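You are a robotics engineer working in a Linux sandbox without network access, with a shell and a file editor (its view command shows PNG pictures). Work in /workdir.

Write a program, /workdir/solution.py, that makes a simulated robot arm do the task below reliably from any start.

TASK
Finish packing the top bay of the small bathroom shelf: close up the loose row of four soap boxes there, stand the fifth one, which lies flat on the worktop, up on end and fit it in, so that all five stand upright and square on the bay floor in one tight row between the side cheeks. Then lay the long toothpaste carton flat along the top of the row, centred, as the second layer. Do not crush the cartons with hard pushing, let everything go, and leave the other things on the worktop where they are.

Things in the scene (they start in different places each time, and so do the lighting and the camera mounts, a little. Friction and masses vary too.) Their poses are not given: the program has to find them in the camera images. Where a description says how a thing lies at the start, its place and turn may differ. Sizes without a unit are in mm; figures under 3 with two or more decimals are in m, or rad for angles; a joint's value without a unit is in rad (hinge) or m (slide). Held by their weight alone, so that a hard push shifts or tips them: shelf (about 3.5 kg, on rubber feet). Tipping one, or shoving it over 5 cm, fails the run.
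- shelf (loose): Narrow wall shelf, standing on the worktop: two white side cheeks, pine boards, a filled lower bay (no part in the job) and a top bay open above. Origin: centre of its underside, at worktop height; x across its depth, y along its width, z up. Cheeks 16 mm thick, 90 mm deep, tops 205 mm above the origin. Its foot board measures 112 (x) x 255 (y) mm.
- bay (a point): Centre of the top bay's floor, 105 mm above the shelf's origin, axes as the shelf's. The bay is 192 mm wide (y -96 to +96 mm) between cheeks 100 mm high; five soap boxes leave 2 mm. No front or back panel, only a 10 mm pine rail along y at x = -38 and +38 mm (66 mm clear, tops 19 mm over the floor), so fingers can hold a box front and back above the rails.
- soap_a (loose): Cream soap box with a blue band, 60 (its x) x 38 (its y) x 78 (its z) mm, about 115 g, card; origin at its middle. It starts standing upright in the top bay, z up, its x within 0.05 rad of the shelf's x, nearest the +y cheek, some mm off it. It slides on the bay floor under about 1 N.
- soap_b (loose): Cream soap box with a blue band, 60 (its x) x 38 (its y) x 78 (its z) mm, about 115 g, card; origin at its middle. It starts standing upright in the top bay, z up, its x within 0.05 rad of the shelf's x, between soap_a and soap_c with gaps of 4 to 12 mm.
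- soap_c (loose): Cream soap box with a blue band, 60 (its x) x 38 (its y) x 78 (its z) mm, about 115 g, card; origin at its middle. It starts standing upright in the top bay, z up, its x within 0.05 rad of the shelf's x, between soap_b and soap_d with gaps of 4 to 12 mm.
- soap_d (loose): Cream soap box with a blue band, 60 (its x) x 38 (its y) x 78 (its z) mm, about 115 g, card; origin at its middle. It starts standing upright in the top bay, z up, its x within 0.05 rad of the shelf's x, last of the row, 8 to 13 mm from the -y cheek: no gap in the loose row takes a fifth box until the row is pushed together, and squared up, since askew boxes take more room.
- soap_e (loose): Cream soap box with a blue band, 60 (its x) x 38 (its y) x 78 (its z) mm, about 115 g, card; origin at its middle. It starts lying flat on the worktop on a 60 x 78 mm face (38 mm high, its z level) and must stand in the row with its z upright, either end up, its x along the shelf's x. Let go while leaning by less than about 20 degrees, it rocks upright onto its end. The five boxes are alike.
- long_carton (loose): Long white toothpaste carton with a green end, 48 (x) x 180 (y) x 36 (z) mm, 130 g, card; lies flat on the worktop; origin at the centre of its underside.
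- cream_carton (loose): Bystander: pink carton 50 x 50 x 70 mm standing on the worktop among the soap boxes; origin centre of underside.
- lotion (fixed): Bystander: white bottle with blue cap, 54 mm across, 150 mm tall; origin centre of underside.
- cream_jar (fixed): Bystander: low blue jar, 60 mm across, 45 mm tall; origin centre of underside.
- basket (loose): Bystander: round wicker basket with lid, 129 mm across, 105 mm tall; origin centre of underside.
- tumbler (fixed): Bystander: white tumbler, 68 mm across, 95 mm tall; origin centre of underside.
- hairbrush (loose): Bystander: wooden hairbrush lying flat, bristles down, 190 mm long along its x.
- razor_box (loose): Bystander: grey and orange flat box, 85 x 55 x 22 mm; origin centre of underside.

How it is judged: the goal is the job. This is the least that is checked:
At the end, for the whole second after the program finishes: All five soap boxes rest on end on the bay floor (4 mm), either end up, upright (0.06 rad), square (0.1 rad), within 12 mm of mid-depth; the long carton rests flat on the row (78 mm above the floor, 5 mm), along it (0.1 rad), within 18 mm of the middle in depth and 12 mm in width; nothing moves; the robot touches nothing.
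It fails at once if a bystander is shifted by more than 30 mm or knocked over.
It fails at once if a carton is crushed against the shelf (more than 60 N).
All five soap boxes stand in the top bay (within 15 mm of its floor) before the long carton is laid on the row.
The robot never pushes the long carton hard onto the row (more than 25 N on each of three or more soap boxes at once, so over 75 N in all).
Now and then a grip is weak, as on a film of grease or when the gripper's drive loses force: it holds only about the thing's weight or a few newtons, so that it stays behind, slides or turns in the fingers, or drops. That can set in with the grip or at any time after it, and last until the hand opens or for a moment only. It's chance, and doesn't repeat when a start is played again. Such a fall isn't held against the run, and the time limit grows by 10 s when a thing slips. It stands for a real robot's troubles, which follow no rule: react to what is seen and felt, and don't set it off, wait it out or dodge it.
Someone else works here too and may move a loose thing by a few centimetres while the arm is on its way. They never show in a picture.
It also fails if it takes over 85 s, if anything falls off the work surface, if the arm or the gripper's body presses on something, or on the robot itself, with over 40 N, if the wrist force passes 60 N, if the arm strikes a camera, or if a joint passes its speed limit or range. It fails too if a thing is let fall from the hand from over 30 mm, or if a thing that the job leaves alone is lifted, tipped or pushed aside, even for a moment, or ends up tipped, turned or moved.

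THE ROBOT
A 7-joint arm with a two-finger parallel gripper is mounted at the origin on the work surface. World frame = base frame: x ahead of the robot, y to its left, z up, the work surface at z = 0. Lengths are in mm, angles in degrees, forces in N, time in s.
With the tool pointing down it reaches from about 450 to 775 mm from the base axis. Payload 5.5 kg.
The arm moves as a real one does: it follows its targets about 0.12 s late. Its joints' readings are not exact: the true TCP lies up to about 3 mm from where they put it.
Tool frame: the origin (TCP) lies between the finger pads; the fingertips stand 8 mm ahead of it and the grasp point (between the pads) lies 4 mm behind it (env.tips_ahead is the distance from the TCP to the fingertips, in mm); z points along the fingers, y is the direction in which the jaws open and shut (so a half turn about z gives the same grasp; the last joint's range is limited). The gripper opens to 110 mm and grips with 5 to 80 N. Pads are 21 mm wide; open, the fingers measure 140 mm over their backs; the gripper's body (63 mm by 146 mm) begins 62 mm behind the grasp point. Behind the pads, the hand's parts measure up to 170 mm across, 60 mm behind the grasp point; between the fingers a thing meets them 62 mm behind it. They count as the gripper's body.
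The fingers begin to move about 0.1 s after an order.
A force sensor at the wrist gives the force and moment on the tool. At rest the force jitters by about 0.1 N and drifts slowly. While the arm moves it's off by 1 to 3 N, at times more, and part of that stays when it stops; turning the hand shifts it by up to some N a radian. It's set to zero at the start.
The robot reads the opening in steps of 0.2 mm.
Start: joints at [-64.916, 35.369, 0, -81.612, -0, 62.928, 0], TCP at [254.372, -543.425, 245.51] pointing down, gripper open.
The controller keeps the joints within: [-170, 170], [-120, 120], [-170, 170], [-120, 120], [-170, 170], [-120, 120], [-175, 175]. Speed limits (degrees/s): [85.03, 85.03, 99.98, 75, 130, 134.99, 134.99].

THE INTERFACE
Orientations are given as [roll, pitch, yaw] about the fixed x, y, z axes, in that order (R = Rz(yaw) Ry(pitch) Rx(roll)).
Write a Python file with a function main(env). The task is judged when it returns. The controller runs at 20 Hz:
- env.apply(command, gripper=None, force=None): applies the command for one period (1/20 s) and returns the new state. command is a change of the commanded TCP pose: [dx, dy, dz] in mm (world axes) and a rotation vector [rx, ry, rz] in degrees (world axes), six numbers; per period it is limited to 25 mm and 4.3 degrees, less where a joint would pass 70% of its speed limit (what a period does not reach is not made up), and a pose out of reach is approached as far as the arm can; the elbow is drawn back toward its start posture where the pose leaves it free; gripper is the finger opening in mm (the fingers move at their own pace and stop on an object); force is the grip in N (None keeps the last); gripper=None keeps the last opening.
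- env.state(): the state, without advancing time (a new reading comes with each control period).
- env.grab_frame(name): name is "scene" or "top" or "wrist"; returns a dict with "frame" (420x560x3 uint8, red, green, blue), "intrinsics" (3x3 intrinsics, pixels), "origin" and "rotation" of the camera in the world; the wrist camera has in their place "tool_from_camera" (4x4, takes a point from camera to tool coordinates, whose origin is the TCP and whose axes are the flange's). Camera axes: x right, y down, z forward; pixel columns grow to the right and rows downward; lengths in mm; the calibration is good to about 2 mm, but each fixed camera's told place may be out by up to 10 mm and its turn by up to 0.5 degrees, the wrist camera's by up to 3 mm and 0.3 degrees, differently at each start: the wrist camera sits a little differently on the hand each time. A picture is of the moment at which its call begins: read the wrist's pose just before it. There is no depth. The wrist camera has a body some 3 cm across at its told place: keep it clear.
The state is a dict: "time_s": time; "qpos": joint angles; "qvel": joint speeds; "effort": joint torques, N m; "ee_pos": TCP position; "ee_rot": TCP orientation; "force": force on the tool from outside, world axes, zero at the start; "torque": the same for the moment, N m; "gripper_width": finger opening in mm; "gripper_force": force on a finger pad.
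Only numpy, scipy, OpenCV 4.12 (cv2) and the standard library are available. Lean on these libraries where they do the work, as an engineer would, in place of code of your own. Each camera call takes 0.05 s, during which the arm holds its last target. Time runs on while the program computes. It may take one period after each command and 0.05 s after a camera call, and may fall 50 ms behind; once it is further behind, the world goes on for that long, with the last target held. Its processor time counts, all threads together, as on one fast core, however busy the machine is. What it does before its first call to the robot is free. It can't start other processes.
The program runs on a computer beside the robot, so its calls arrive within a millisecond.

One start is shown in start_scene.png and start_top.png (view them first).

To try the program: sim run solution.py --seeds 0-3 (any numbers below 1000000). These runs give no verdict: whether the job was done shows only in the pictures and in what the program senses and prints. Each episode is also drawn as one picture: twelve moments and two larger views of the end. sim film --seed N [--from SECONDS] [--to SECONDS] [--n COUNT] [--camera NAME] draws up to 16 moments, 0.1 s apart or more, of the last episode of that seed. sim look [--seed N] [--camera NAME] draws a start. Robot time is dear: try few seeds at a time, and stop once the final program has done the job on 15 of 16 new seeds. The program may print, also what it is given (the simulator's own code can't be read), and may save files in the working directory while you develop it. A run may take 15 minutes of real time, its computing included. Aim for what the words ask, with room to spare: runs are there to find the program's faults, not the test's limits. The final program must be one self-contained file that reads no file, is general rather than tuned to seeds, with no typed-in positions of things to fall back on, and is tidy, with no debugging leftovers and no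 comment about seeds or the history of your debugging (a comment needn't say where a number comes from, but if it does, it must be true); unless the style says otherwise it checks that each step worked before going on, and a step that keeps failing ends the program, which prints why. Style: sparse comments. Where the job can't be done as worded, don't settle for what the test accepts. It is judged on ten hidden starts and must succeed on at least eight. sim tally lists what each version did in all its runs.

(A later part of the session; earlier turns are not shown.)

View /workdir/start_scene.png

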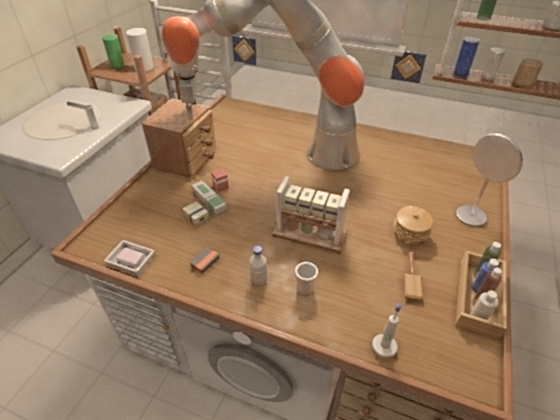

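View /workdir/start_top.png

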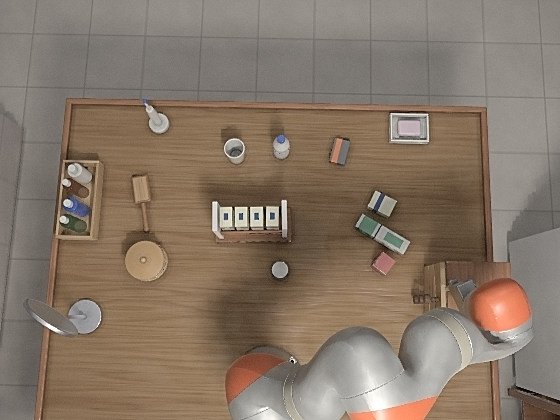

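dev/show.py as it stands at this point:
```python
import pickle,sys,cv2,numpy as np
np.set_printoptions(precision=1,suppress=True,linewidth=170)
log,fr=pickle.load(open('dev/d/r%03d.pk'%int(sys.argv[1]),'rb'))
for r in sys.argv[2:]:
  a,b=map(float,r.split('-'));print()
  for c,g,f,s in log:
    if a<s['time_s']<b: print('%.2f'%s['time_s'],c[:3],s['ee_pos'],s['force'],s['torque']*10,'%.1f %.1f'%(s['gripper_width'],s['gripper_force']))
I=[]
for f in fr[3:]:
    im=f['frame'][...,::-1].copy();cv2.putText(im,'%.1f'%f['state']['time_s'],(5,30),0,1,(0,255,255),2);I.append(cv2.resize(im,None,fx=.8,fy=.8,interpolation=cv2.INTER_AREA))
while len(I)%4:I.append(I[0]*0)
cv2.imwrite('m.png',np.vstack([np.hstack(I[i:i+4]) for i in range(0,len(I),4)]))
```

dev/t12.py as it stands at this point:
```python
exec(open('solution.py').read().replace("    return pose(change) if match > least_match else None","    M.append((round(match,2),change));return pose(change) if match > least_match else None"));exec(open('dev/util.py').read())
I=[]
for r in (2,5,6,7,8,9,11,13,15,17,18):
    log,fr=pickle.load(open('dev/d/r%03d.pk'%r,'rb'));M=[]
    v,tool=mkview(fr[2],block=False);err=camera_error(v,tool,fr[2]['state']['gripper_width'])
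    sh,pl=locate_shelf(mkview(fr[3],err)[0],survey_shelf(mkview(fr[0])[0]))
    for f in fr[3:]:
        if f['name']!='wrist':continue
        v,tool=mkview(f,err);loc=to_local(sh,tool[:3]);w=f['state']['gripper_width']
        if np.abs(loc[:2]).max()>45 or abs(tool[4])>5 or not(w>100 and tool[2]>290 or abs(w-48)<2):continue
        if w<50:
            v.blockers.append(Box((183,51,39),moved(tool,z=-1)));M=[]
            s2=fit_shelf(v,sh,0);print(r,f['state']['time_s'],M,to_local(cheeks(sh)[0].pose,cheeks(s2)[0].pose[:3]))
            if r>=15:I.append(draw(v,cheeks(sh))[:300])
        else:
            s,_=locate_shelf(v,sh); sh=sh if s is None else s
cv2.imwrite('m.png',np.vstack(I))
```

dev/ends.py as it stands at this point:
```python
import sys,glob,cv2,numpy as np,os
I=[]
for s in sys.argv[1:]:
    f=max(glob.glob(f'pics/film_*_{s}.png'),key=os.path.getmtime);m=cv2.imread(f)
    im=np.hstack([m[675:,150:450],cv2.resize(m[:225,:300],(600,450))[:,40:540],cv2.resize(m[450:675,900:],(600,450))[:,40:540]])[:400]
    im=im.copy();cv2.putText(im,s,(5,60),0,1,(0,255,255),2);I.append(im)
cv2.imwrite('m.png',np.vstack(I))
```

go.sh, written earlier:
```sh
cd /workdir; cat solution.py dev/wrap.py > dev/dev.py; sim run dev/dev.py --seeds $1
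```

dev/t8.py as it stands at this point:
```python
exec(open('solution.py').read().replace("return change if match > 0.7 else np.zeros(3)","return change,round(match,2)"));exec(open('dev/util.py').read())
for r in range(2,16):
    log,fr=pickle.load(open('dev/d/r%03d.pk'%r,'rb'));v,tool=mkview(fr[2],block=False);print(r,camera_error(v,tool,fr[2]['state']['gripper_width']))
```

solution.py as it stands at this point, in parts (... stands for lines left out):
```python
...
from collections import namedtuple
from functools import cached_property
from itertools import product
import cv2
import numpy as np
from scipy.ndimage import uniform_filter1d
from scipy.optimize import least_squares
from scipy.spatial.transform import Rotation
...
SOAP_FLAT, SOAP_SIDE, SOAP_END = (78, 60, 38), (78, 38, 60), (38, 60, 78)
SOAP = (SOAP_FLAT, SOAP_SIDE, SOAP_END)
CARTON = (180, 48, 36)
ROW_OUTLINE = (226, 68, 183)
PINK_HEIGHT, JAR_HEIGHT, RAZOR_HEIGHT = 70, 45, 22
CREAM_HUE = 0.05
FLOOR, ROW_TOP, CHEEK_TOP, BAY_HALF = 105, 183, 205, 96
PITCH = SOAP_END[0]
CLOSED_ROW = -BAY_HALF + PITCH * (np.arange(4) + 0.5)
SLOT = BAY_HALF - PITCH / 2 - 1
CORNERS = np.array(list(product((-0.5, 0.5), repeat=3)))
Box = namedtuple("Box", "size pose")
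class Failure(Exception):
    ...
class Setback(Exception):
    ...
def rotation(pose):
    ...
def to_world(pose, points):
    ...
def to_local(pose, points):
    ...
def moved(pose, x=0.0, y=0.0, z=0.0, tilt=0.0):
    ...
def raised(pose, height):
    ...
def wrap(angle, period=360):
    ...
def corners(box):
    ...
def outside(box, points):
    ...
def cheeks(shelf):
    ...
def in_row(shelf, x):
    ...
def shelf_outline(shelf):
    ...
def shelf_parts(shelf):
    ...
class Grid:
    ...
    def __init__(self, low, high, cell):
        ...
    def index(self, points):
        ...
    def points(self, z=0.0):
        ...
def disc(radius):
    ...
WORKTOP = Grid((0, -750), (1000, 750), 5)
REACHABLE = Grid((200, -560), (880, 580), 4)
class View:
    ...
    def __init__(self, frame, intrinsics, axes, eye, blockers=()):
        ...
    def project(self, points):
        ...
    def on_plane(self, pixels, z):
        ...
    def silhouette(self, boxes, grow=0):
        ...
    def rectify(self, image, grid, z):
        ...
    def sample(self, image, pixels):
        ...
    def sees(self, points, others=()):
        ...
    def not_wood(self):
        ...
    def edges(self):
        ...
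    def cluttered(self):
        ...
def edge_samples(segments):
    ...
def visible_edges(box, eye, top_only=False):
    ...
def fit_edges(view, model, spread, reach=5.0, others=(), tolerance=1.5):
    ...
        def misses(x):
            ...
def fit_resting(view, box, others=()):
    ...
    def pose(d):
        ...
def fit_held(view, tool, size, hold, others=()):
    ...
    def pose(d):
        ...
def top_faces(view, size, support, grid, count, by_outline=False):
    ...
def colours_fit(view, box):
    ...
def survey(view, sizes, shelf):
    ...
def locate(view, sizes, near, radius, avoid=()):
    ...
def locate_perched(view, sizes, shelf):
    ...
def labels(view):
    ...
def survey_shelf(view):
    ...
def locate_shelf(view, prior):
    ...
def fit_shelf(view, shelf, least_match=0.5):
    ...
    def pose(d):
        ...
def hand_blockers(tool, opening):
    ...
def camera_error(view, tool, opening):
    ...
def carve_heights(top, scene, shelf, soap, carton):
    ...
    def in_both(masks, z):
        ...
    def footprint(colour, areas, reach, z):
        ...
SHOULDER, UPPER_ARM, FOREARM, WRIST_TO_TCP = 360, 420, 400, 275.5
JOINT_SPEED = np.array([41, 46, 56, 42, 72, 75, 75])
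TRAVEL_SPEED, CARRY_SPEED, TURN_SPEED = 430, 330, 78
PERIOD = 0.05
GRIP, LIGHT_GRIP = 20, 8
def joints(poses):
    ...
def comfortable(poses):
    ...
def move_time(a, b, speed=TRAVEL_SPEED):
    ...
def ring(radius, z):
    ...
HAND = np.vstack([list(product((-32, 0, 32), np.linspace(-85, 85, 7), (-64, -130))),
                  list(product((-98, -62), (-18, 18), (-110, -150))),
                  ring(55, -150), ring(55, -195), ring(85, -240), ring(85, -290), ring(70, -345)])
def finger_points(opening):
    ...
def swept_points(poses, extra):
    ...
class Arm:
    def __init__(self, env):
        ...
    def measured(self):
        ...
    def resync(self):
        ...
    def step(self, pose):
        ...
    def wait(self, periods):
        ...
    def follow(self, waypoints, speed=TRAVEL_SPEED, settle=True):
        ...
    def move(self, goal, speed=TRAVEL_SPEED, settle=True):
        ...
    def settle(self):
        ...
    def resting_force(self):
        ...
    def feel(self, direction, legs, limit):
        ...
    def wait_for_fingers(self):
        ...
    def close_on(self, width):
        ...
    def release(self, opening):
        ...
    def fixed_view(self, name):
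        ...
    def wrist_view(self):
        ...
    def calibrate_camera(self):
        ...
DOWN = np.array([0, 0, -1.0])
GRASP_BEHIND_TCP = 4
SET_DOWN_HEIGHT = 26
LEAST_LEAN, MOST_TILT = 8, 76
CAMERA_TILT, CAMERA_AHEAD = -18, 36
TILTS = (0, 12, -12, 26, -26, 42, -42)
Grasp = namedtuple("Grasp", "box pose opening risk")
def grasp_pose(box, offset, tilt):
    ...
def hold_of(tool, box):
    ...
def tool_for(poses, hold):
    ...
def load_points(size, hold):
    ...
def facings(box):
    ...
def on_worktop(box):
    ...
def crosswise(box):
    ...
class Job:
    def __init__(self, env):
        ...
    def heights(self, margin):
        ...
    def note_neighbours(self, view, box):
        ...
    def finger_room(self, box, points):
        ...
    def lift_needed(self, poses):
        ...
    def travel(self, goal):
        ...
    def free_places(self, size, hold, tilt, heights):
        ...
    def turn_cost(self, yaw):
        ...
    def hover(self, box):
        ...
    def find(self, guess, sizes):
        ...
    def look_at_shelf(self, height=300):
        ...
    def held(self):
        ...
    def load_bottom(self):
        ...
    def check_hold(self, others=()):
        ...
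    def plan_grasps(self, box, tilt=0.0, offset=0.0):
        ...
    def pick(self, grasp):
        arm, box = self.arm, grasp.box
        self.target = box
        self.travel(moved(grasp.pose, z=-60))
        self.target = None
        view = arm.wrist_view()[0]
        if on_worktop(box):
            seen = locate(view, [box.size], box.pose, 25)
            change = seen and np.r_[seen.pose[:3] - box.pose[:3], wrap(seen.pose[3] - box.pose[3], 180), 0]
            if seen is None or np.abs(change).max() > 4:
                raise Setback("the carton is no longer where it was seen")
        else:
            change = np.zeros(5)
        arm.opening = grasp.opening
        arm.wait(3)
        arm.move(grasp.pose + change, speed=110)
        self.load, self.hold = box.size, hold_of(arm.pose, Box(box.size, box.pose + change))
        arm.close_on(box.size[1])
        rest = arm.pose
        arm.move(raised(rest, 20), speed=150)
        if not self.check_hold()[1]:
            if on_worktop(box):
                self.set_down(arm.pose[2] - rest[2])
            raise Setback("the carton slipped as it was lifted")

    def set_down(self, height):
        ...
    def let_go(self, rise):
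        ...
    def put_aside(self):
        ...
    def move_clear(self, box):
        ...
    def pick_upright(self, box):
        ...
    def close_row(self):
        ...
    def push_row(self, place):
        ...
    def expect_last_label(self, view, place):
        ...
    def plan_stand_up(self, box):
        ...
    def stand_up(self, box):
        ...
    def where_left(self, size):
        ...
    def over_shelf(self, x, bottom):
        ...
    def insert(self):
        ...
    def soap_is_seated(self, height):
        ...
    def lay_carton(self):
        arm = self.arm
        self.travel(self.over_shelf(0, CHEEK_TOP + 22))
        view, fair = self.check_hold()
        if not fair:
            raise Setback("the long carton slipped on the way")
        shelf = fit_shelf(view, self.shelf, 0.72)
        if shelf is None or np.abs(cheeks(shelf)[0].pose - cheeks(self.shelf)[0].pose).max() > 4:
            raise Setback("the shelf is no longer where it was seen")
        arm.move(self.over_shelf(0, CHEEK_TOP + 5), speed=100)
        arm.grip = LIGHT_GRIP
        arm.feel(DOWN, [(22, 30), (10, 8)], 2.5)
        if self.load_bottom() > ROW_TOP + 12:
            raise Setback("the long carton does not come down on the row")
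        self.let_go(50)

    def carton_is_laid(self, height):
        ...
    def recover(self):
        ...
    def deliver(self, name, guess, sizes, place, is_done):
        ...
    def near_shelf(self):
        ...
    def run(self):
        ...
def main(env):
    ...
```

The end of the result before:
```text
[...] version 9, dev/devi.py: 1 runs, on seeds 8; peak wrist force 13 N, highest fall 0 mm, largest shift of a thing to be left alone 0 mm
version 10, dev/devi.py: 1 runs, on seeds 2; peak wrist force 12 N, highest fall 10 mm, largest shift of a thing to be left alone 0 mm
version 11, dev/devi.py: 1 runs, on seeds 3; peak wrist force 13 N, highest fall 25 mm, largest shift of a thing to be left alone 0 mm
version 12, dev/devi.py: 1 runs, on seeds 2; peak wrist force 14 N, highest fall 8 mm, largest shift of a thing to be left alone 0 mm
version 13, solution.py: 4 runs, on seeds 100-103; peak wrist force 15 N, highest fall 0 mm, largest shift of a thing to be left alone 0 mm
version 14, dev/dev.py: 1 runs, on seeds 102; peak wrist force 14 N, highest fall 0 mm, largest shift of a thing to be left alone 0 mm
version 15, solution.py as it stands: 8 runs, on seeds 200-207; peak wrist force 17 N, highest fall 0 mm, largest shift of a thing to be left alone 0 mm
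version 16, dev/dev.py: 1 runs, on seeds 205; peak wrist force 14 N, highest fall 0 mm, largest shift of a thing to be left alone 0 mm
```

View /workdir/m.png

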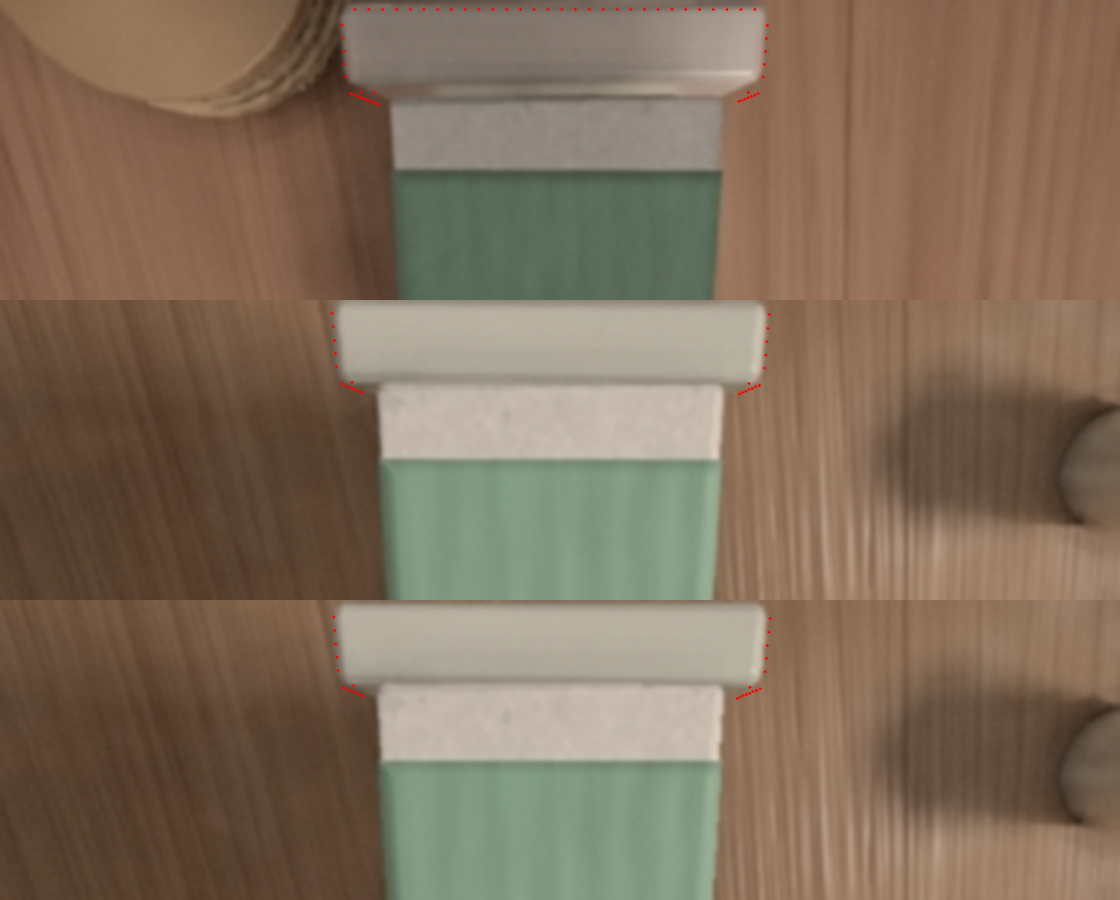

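```bash
cd /workdir && python3 - <<'E'
s=open('solution.py').read()
s=s.replace("""        self.travel(self.over_shelf(0, CHEEK_TOP + 22))
""","""        # Stop a little off centre, from where the camera sees the whole top of one cheek.
        self.travel(self.over_shelf(-8, CHEEK_TOP + 22))
""")
open('solution.py','w').write(s)
E
bash dev/go.sh 206 2>&1 | tail -12; python3 dev/show.py 19; sed -i 's/for r in (2,5.*/for r in (19,):/' dev/t12.py; cp m.png m2.png; python3 dev/t12.py
```

View /workdir/m2.png

```text
seed 206: ran (46.75 s, 1.25 s of it while the program computed)
  peaks (forces smoothed over 0.04 s; joint_speed as a share of its limit): {'wrist_N': 14.93, 'joint_speed': 0.61}; upsets: ['soap_e was moved 22 mm at 10.0 s']
  printed:
    31.2 soap box: seated, row at [-76.1 -37.9   0.2  38.3  77.4] mm
    34.0 long carton: the carton is no longer where it was seen
    36.0 long carton: the carton is no longer where it was seen
    45.5 long carton: off centre by -2.0 mm along and 0.0 mm across, turned 0.4 degrees
    45.5 done: five soap boxes in the row, the long carton on top
    /workdir/dev/d/r019.pk
seed 206 drawn, picture: /workdir/pics/film_32_206.png
1 run
19 42.4667 [(0.94, array([ 0.25, -0.44,  0.31]))] [0.42 0.27 0.  ]
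```

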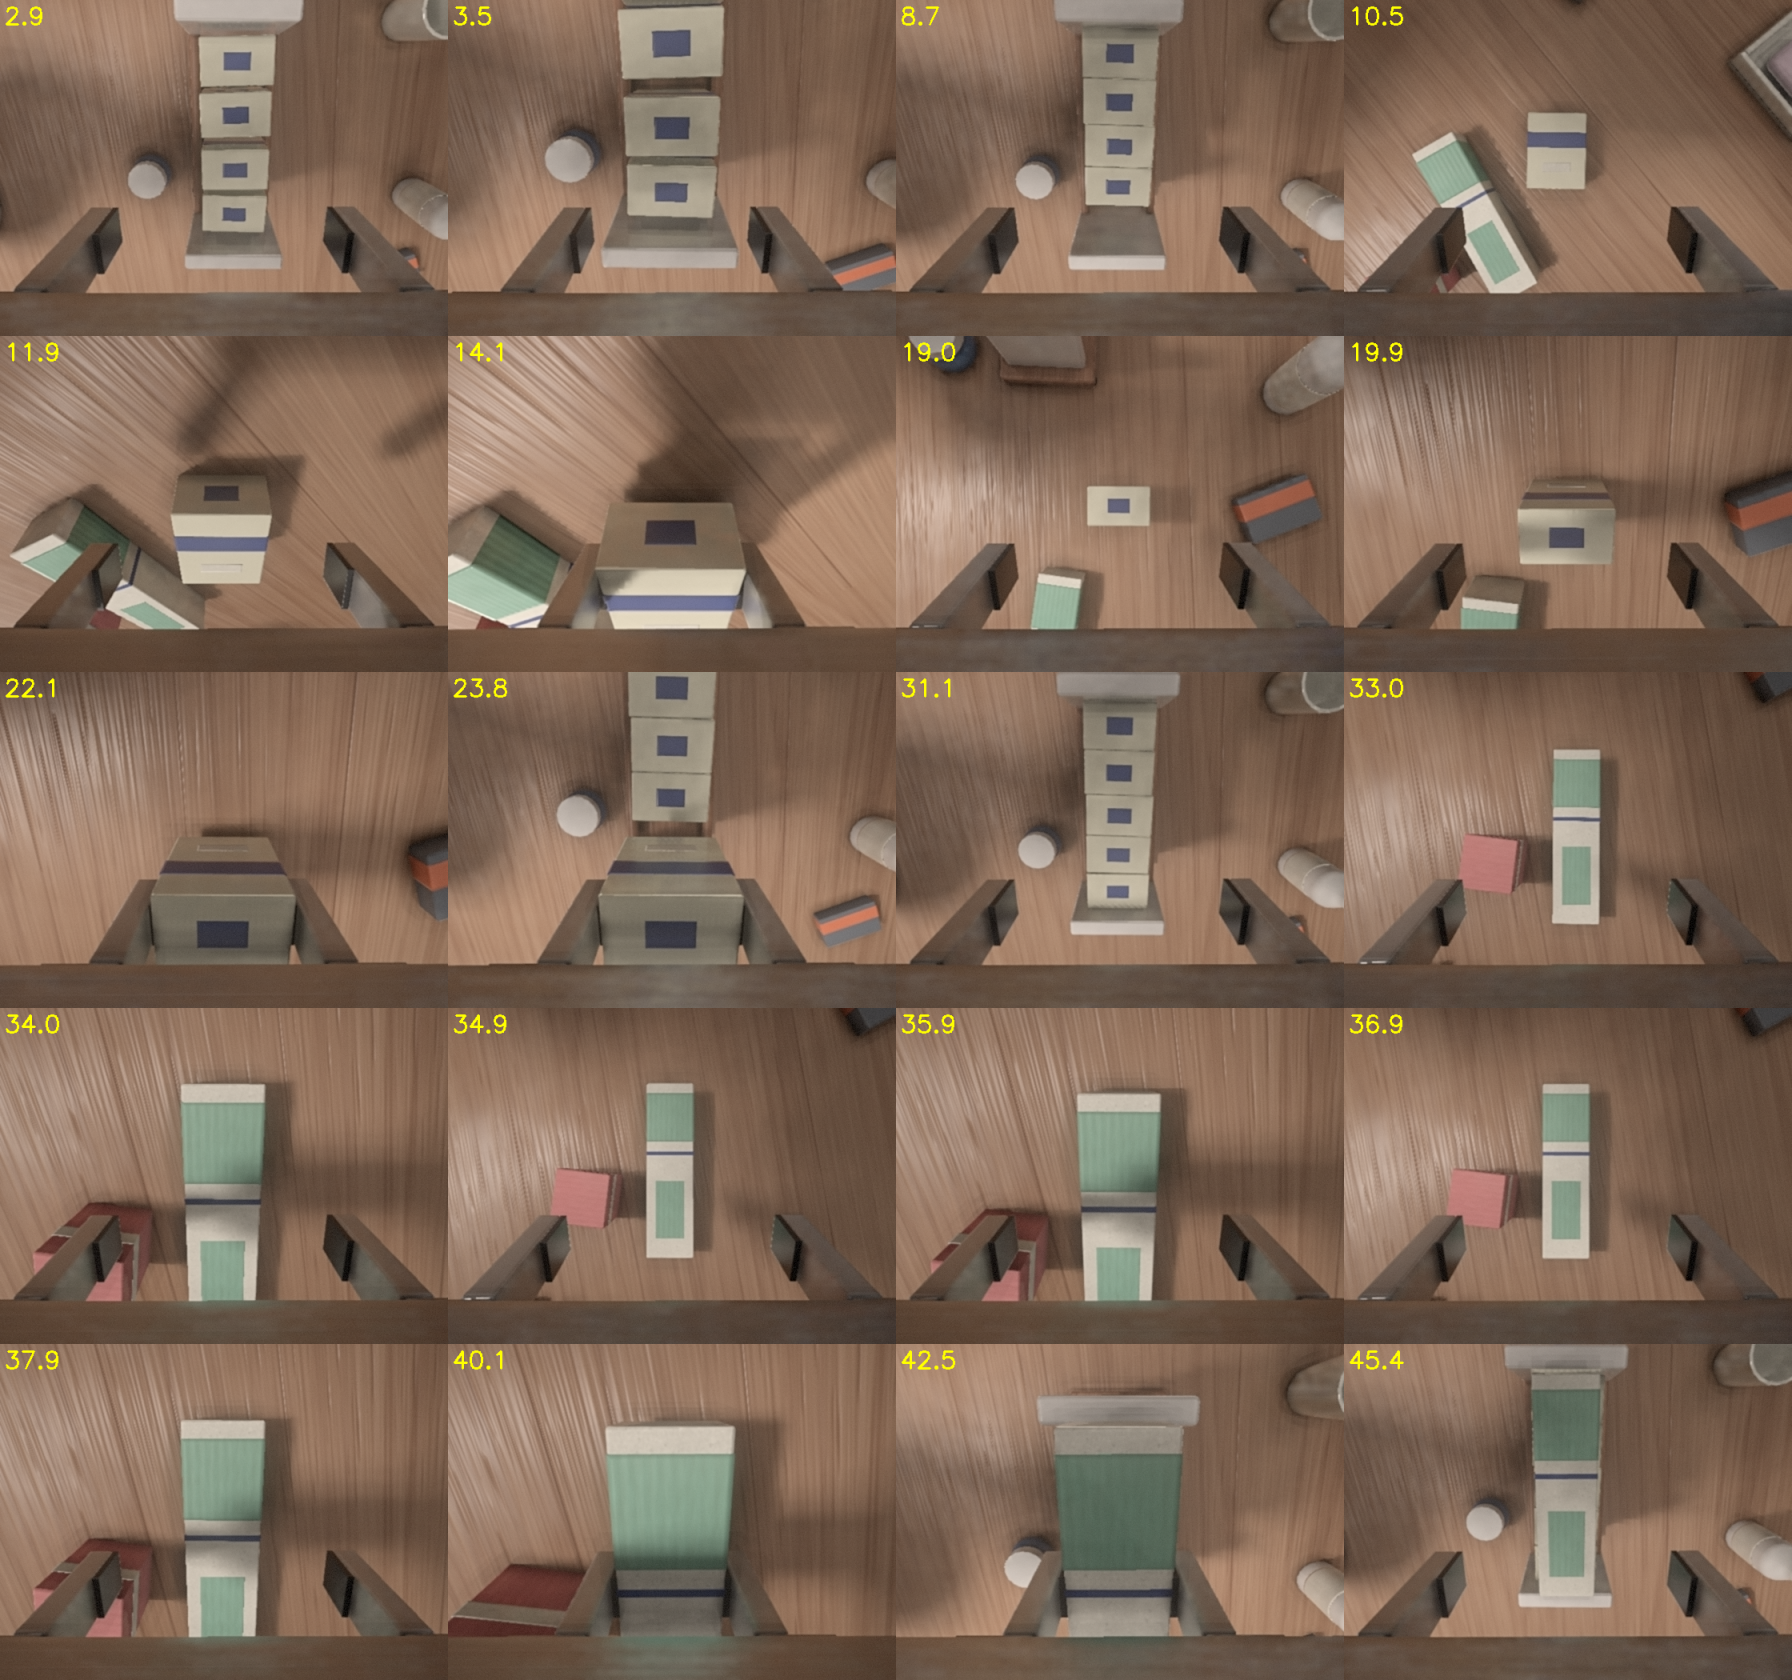

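```bash
cd /workdir && cat > dev/t13.py <<'E'
exec(open('solution.py').read());exec(open('dev/util.py').read())
log,fr=pickle.load(open('dev/d/r019.pk','rb'))
v,tool=mkview(fr[2],block=False);err=camera_error(v,tool,fr[2]['state']['gripper_width'])
W=[f for f in fr[3:] if 32.5<f['state']['time_s']<38.5]
for a,b in zip(W[::2],W[1::2]):
    va,ta=mkview(a,err);vb,tb=mkview(b,err)
    box=locate(va,[CARTON],tb,150);print('hover',box.pose)
    grid=Grid(box.pose[:2]-125,box.pose[:2]+125,2.5)
    for s,c in top_faces(vb,CARTON,0,grid,3):
        f,m=fit_resting(vb,c);print('  ',round(s,2),to_local(box.pose,c.pose[:3]),to_local(box.pose,f.pose[:3]),round(m,2),colours_fit(vb,f))
    f,m=fit_resting(vb,box);print('   from prior',to_local(box.pose,f.pose[:3]),round(m,2))
E
python3 dev/t13.py
```

```text
hover [ 486.37 -351.34   18.     79.69    0.  ]
   0.75 [10.29  0.67  0.  ] [10.29  0.    0.  ] 0.84 True
   from prior [0.7  0.01 0.  ] 0.99
hover [ 486.44 -351.03   18.     79.69    0.  ]
   0.73 [10.29  0.67  0.  ] [9.23 0.03 0.  ] 0.83 True
   from prior [0.47 0.02 0.  ] 0.97
hover [ 486.5  -351.26   18.     79.68    0.  ]
   0.75 [0. 0. 0.] [ 0.61 -0.1   0.  ] 1.0 True
   from prior [ 0.61 -0.1   0.  ] 1.0
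```

```bash
cd /workdir && python3 - <<'E'
s=open('solution.py').read()
s=s.replace("""            seen = locate(view, [box.size], box.pose, 25)
            change""","""            seen, match = fit_resting(view, box)
            if match < 0.93:
                seen = locate(view, [box.size], box.pose, 25)
            change""")
open('solution.py','w').write(s)
E
cat > dev/t14.py <<'E'
exec(open('solution.py').read());exec(open('dev/util.py').read())
for r in (5,6,7,8,11,13,17,18,19):
    log,fr=pickle.load(open('dev/d/r%03d.pk'%r,'rb'))
    v,tool=mkview(fr[2],block=False);err=camera_error(v,tool,fr[2]['state']['gripper_width'])
    W=[f for f in fr[3:] if f['name']=='wrist']
    for a,b in zip(W,W[1:]):
        va,ta=mkview(a,err);vb,tb=mkview(b,err)
        if abs(ta[4]+18)>1 or tb[2]>130 or b['state']['gripper_width']<100: continue
        c=[x for x in (locate(va,[CARTON],tb,60),locate(va,SOAP,tb,60)) if x]
        if not c: continue
        box=min(c,key=lambda x:np.linalg.norm(x.pose[:2]-tb[:2]))
        f,m=fit_resting(vb,box);worst=0
        for d in ((8,0),(-8,0),(12,0),(-12,0),(20,0),(-20,0),(30,0),(-30,0),(0,15),(0,-15)):
            p=Box(box.size,moved(box.pose,x=d[0],y=d[1]));g,n=fit_resting(vb,p)
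            if np.abs(g.pose-p.pose).max()<=4: worst=max(worst,n)
        print(r,box.size,'true %.2f'%m,np.abs(f.pose-box.pose).max().round(1),'best wrong %.2f'%worst)
E
python3 dev/t14.py
```

```text
5 (78, 60, 38) true 1.00 0.2 best wrong 0.79
5 (38, 60, 78) true 0.95 0.5 best wrong 0.46
5 (180, 48, 36) true 1.00 0.7 best wrong 0.97
6 (78, 60, 38) true 0.95 0.8 best wrong 0.56
6 (38, 60, 78) true 1.00 0.2 best wrong 0.45
6 (180, 48, 36) true 1.00 0.8 best wrong 1.00
7 (78, 60, 38) true 0.98 1.2 best wrong 0.70
7 (38, 60, 78) true 0.92 0.5 best wrong 0.40
7 (180, 48, 36) true 1.00 1.0 best wrong 0.98
8 (78, 60, 38) true 0.94 0.7 best wrong 0.63
8 (78, 60, 38) true 0.98 1.1 best wrong 0.52
8 (38, 60, 78) true 0.99 0.1 best wrong 0.43
8 (180, 48, 36) true 1.00 0.8 best wrong 1.00
8 (180, 48, 36) true 1.00 0.7 best wrong 1.00
11 (78, 60, 38) true 1.00 1.7 best wrong 0.65
11 (38, 60, 78) true 0.96 0.4 best wrong 0.51
11 (180, 48, 36) true 1.00 0.8 best wrong 1.00
11 (180, 48, 36) true 1.00 0.9 best wrong 0.99
13 (78, 60, 38) true 0.85 0.7 best wrong 0.54
13 (38, 60, 78) true 0.85 0.5 best wrong 0.43
13 (180, 48, 36) true 0.98 1.3 best wrong 0.99
17 (78, 60, 38) true 1.00 0.5 best wrong 0.64
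17 (38, 60, 78) true 0.90 0.5 best wrong 0.39
17 (180, 48, 36) true 1.00 0.8 best wrong 0.99
18 (78, 60, 38) true 1.00 0.2 best wrong 0.67
18 (38, 60, 78) true 0.99 0.4 best wrong 0.37
18 (38, 60, 78) true 0.80 0.4 best wrong 0.41
18 (180, 48, 36) true 1.00 0.6 best wrong 1.00
18 (180, 48, 36) true 1.00 0.8 best wrong 0.95
19 (78, 60, 38) true 0.99 0.7 best wrong 0.47
19 (38, 60, 78) true 0.73 0.5 best wrong 0.38
19 (180, 48, 36) true 0.99 0.7 best wrong 0.99
19 (180, 48, 36) true 0.97 0.5 best wrong 0.83
19 (180, 48, 36) true 1.00 0.6 best wrong 0.98
```

```bash
cd /workdir && sim run solution.py --seeds 300-303 && python3 dev/ends.py 300 301 302 303
```

View /workdir/m.png

```text
seed 300: ran (11.42 s, 0.32 s of it while the program computed)
  peaks (forces smoothed over 0.04 s; joint_speed as a share of its limit): {'wrist_N': 9.59, 'joint_speed': 0.42}
  printed:
    stopped: the row of four does not close up
seed 301: ran (5.2 s, 0.3 s of it while the program computed)
  peaks (forces smoothed over 0.04 s; joint_speed as a share of its limit): {'wrist_N': 3.08, 'joint_speed': 0.34}
  printed:
    stopped: the wrist camera does not find the shelf
seed 302: ran (46.42 s, 0.87 s of it while the program computed)
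  peaks (forces smoothed over 0.04 s; joint_speed as a share of its limit): {'wrist_N': 14.05, 'joint_speed': 0.66}; upsets: ['soap_e was moved 35 mm at 1.4 s']
  printed:
    soap box: seated, row at [-77.9 -39.7  -1.4] mm
    long carton: off centre by 1.0 mm along and 0.4 mm across, turned -0.6 degrees
    done: five soap boxes in the row, the long carton on top
seed 303: ran (53.95 s, 0.8 s of it while the program computed)
  peaks (forces smoothed over 0.04 s; joint_speed as a share of its limit): {'wrist_N': 15.33, 'joint_speed': 0.63}
  printed:
    soap box: seated, row at [-74.8 -36.5   1.4  40.   78.1] mm
    long carton: off centre by -0.9 mm along and -0.2 mm across, turned -0.5 degrees
    done: five soap boxes in the row, the long carton on top
seed 300 drawn, picture: /workdir/pics/film_36_300.png
seed 301 drawn, picture: /workdir/pics/film_36_301.png
seed 302 drawn, picture: /workdir/pics/film_36_302.png
seed 303 drawn, picture: /workdir/pics/film_36_303.png
4 run
```

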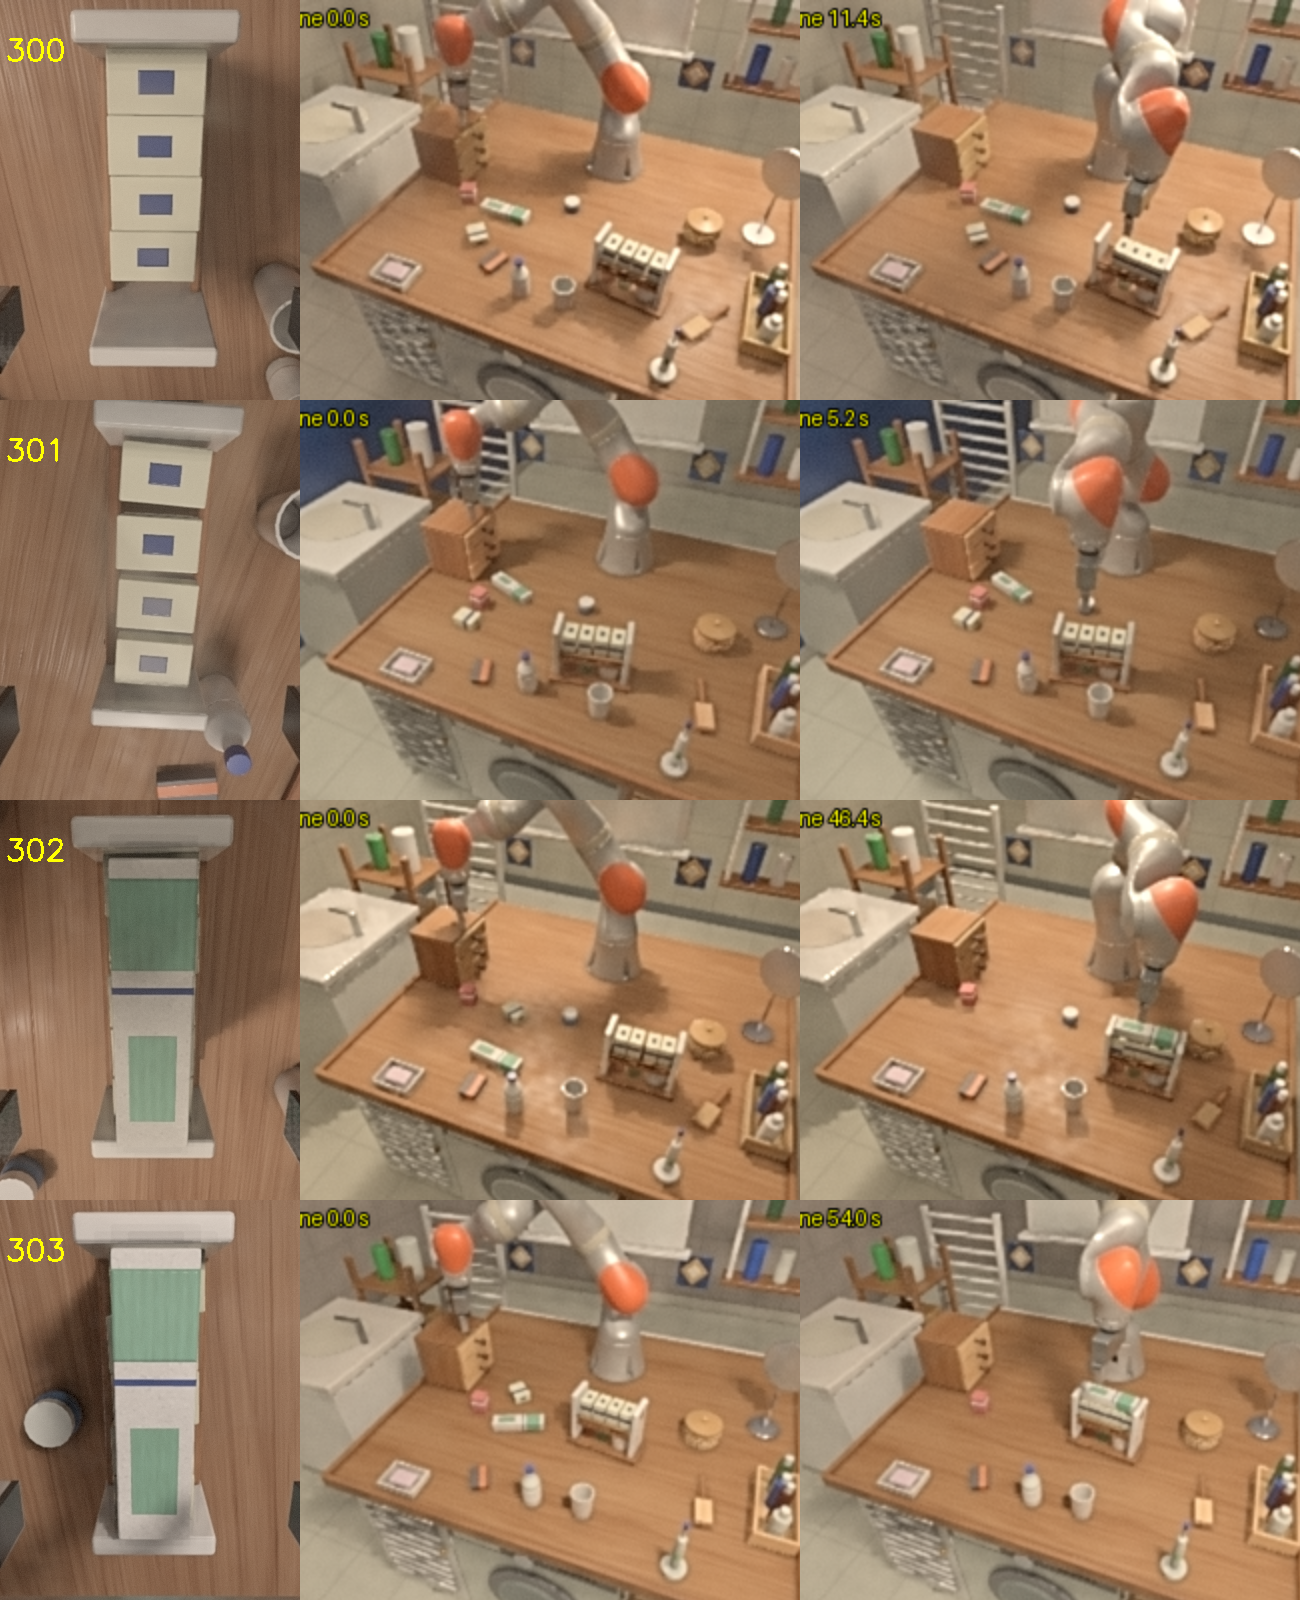

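```bash
cd /workdir && bash dev/go.sh 300 | tail -5; bash dev/go.sh 301 | tail -5; python3 dev/show.py 20; cp m.png m2.png; python3 dev/show.py 21; python3 -c "
import cv2,numpy as np
cv2.imwrite('m.png',np.vstack([cv2.imread('m2.png'),cv2.imread('m.png')]))"
```

View /workdir/m.png

```text
  printed:
    10.9 stopped: the row of four does not close up
    /workdir/dev/d/r020.pk
seed 300 drawn, picture: /workdir/pics/film_37_300.png
1 run
  printed:
    3.9 stopped: the wrist camera does not find the shelf
    /workdir/dev/d/r021.pk
seed 301 drawn, picture: /workdir/pics/film_38_301.png
1 run
```

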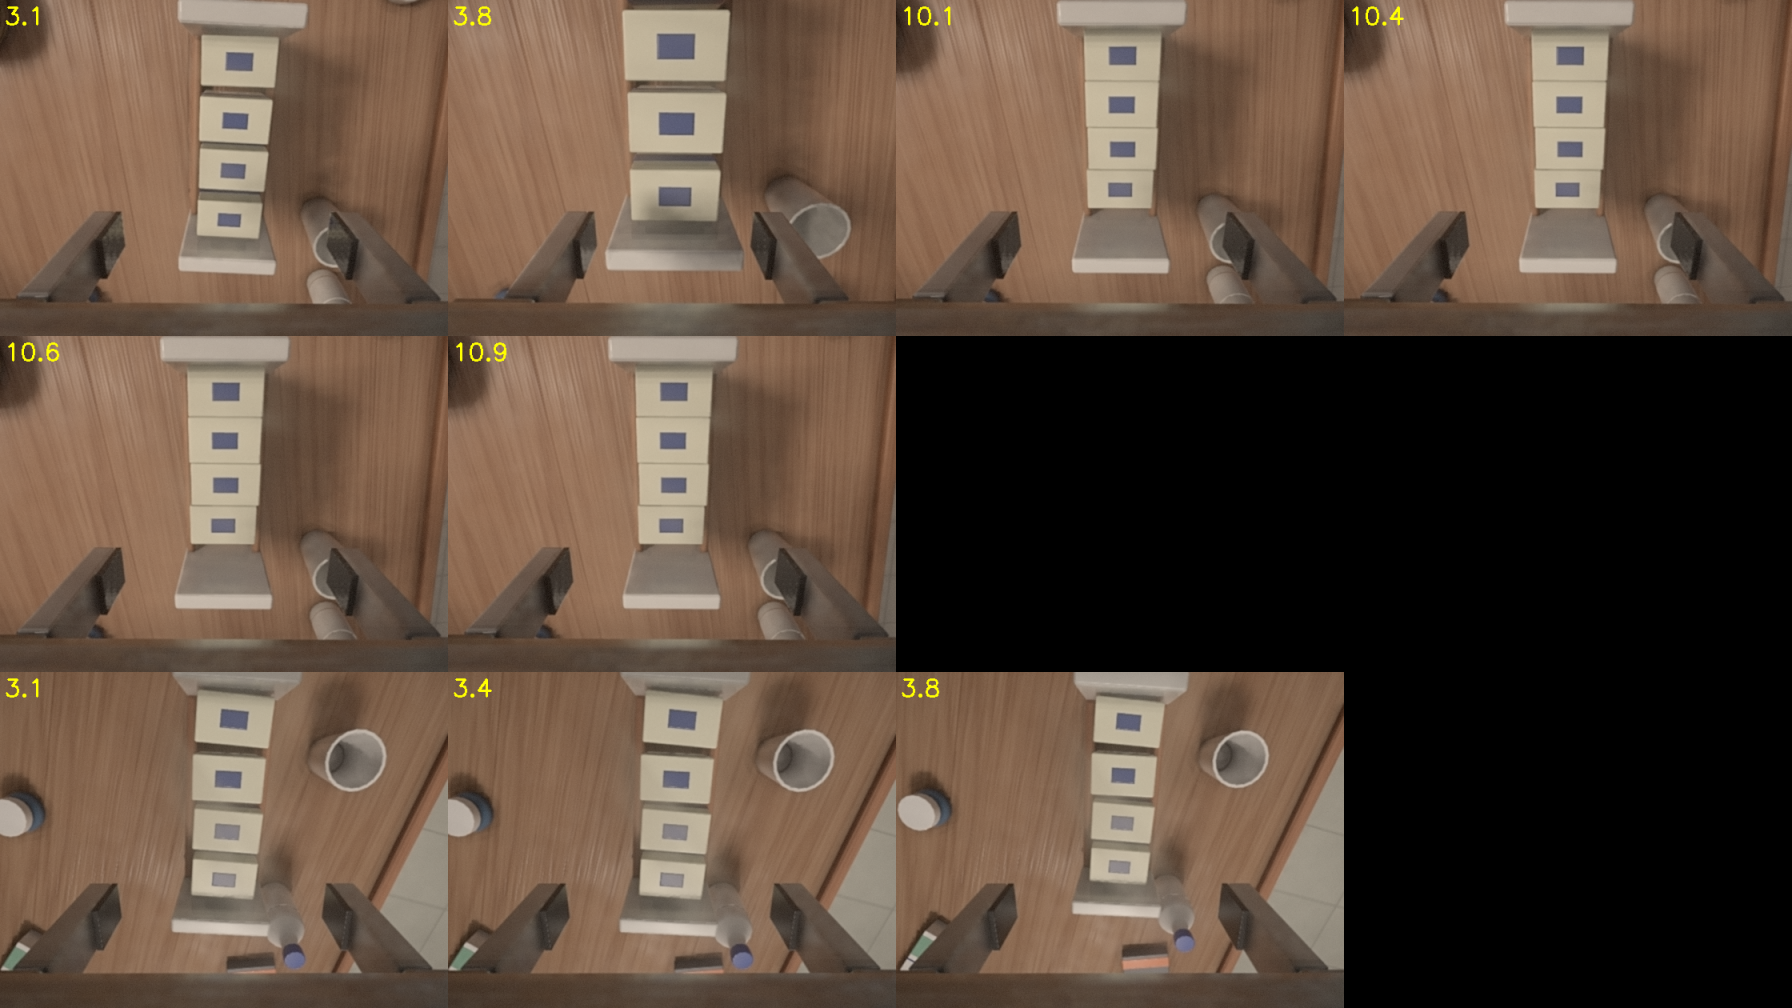

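```bash
cd /workdir && cat > dev/t15.py <<'E'
exec(open('solution.py').read());exec(open('dev/util.py').read())
for r,k in ((21,3),(20,5),(19,3),(17,3),(18,3),(13,3)):
    log,fr=pickle.load(open('dev/d/r%03d.pk'%r,'rb'))
    v,tool=mkview(fr[k]);L=np.log(v.image+8)
    # centre column profile
    c=int(v.project(np.r_[tool[:2],183])[0])
    c=285 if r==21 else 281
    print(r,'wood',v.wood_red,v.wood_hue,len(labels(v)))
    if r>=20:
      for y in range(40,290,7): print(y,v.image[y,c].round(),'b-r %.2f hue %.2f pale %.1f'%(L[y,c,2]-L[y,c,0],v.hue[y,c],v.pale[y,c]))
E
python3 dev/t15.py
```

```text
21 wood 0.24204016 -0.0153307915 2
40 [178. 168. 145.] b-r -0.19 hue 0.08 pale 1.0
47 [118. 114. 114.] b-r -0.03 hue -0.03 pale 1.0
54 [ 91.  93. 114.] b-r 0.21 hue -0.18 pale 1.0
61 [ 92.  94. 116.] b-r 0.21 hue -0.18 pale 1.0
68 [105. 103. 114.] b-r 0.08 hue -0.10 pale 1.0
75 [189. 178. 155.] b-r -0.19 hue 0.08 pale 1.0
82 [189. 178. 154.] b-r -0.19 hue 0.08 pale 1.0
89 [182. 171. 151.] b-r -0.18 hue 0.06 pale 1.0
96 [79. 68. 56.] b-r -0.31 hue 0.04 pale -0.0
103 [103.  94.  79.] b-r -0.25 hue 0.07 pale 0.8
110 [189. 178. 155.] b-r -0.19 hue 0.08 pale 1.0
117 [190. 180. 156.] b-r -0.19 hue 0.08 pale 1.0
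124 [115. 111. 112.] b-r -0.02 hue -0.05 pale 1.0
131 [ 95.  97. 117.] b-r 0.19 hue -0.17 pale 1.0
138 [ 98.  99. 118.] b-r 0.18 hue -0.16 pale 1.0
145 [169. 162. 153.] b-r -0.09 hue 0.01 pale 1.0
152 [189. 179. 156.] b-r -0.19 hue 0.08 pale 1.0
159 [191. 180. 158.] b-r -0.18 hue 0.07 pale 1.0
166 [116. 106.  92.] b-r -0.21 hue 0.05 pale 1.0
173 [143. 134. 115.] b-r -0.21 hue 0.08 pale 1.0
180 [187. 176. 154.] b-r -0.19 hue 0.07 pale 1.0
187 [187. 177. 156.] b-r -0.17 hue 0.06 pale 1.0
194 [133. 127. 129.] b-r -0.03 hue -0.05 pale 1.0
201 [132. 127. 132.] b-r -0.00 hue -0.07 pale 1.0
208 [139. 132. 129.] b-r -0.07 hue -0.02 pale 1.0
215 [190. 179. 158.] b-r -0.18 hue 0.07 pale 1.0
222 [193. 182. 162.] b-r -0.16 hue 0.06 pale 1.0
229 [135. 127. 110.] b-r -0.19 hue 0.07 pale 1.0
236 [146. 136. 118.] b-r -0.20 hue 0.07 pale 1.0
243 [193. 182. 161.] b-r -0.17 hue 0.06 pale 1.0
250 [188. 178. 162.] b-r -0.14 hue 0.04 pale 1.0
257 [145. 138. 140.] b-r -0.03 hue -0.05 pale 1.0
264 [147. 141. 141.] b-r -0.04 hue -0.04 pale 1.0
271 [199. 188. 171.] b-r -0.14 hue 0.04 pale 1.0
278 [187. 177. 159.] b-r -0.15 hue 0.05 pale 1.0
285 [107.  99.  89.] b-r -0.17 hue 0.03 pale 1.0
20 wood 0.2536373 -0.028526783 3
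40 [124. 115.  98.] b-r -0.22 hue 0.08 pale 1.0
47 [162. 151. 130.] b-r -0.21 hue 0.08 pale 1.0
54 [182. 170. 148.] b-r -0.20 hue 0.07 pale 1.0
61 [ 91.  90. 108.] b-r 0.15 hue -0.16 pale 1.0
68 [ 93.  94. 115.] b-r 0.19 hue -0.18 pale 1.0
75 [ 96.  96. 115.] b-r 0.17 hue -0.17 pale 1.0
82 [180. 170. 156.] b-r -0.13 hue 0.03 pale 1.0
89 [192. 179. 155.] b-r -0.21 hue 0.08 pale 1.0
96 [193. 180. 155.] b-r -0.21 hue 0.08 pale 1.0
103 [186. 174. 149.] b-r -0.21 hue 0.08 pale 1.0
110 [194. 181. 156.] b-r -0.21 hue 0.08 pale 1.0
117 [198. 186. 163.] b-r -0.18 hue 0.07 pale 1.0
124 [ 96.  96. 116.] b-r 0.17 hue -0.17 pale 1.0
131 [ 95.  97. 120.] b-r 0.21 hue -0.19 pale 1.0
138 [ 94.  94. 111.] b-r 0.16 hue -0.17 pale 1.0
145 [196. 184. 159.] b-r -0.20 hue 0.08 pale 1.0
152 [195. 183. 157.] b-r -0.21 hue 0.08 pale 1.0
159 [171. 159. 133.] b-r -0.23 hue 0.09 pale 1.0
166 [196. 183. 157.] b-r -0.21 hue 0.08 pale 1.0
173 [195. 183. 159.] b-r -0.19 hue 0.07 pale 1.0
180 [ 95.  95. 112.] b-r 0.15 hue -0.16 pale 1.0
187 [ 99. 100. 120.] b-r 0.18 hue -0.17 pale 1.0
194 [101.  99. 108.] b-r 0.06 hue -0.11 pale 1.0
201 [195. 183. 158.] b-r -0.20 hue 0.08 pale 1.0
208 [196. 183. 158.] b-r -0.21 hue 0.08 pale 1.0
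215 [192. 180. 155.] b-r -0.20 hue 0.08 pale 1.0
222 [193. 181. 156.] b-r -0.21 hue 0.08 pale 1.0
229 [122. 116. 117.] b-r -0.04 hue -0.05 pale 1.0
236 [108. 106. 121.] b-r 0.11 hue -0.14 pale 1.0
243 [105. 102. 113.] b-r 0.07 hue -0.13 pale 1.0
250 [196. 183. 159.] b-r -0.20 hue 0.07 pale 1.0
257 [197. 184. 160.] b-r -0.20 hue 0.07 pale 1.0
264 [128. 111.  96.] b-r -0.27 hue -0.01 pale 0.1
271 [127. 112.  99.] b-r -0.23 hue -0.00 pale 0.6
278 [126. 113. 101.] b-r -0.21 hue 0.00 pale 0.8
285 [127. 115. 103.] b-r -0.19 hue 0.01 pale 1.0
19 wood 0.21828222 -0.040239334 4
17 wood 0.26923227 -0.05016017 4
18 wood 0.24028945 0.003494978 4
13 wood 0.2503004 -0.02118373 4
```

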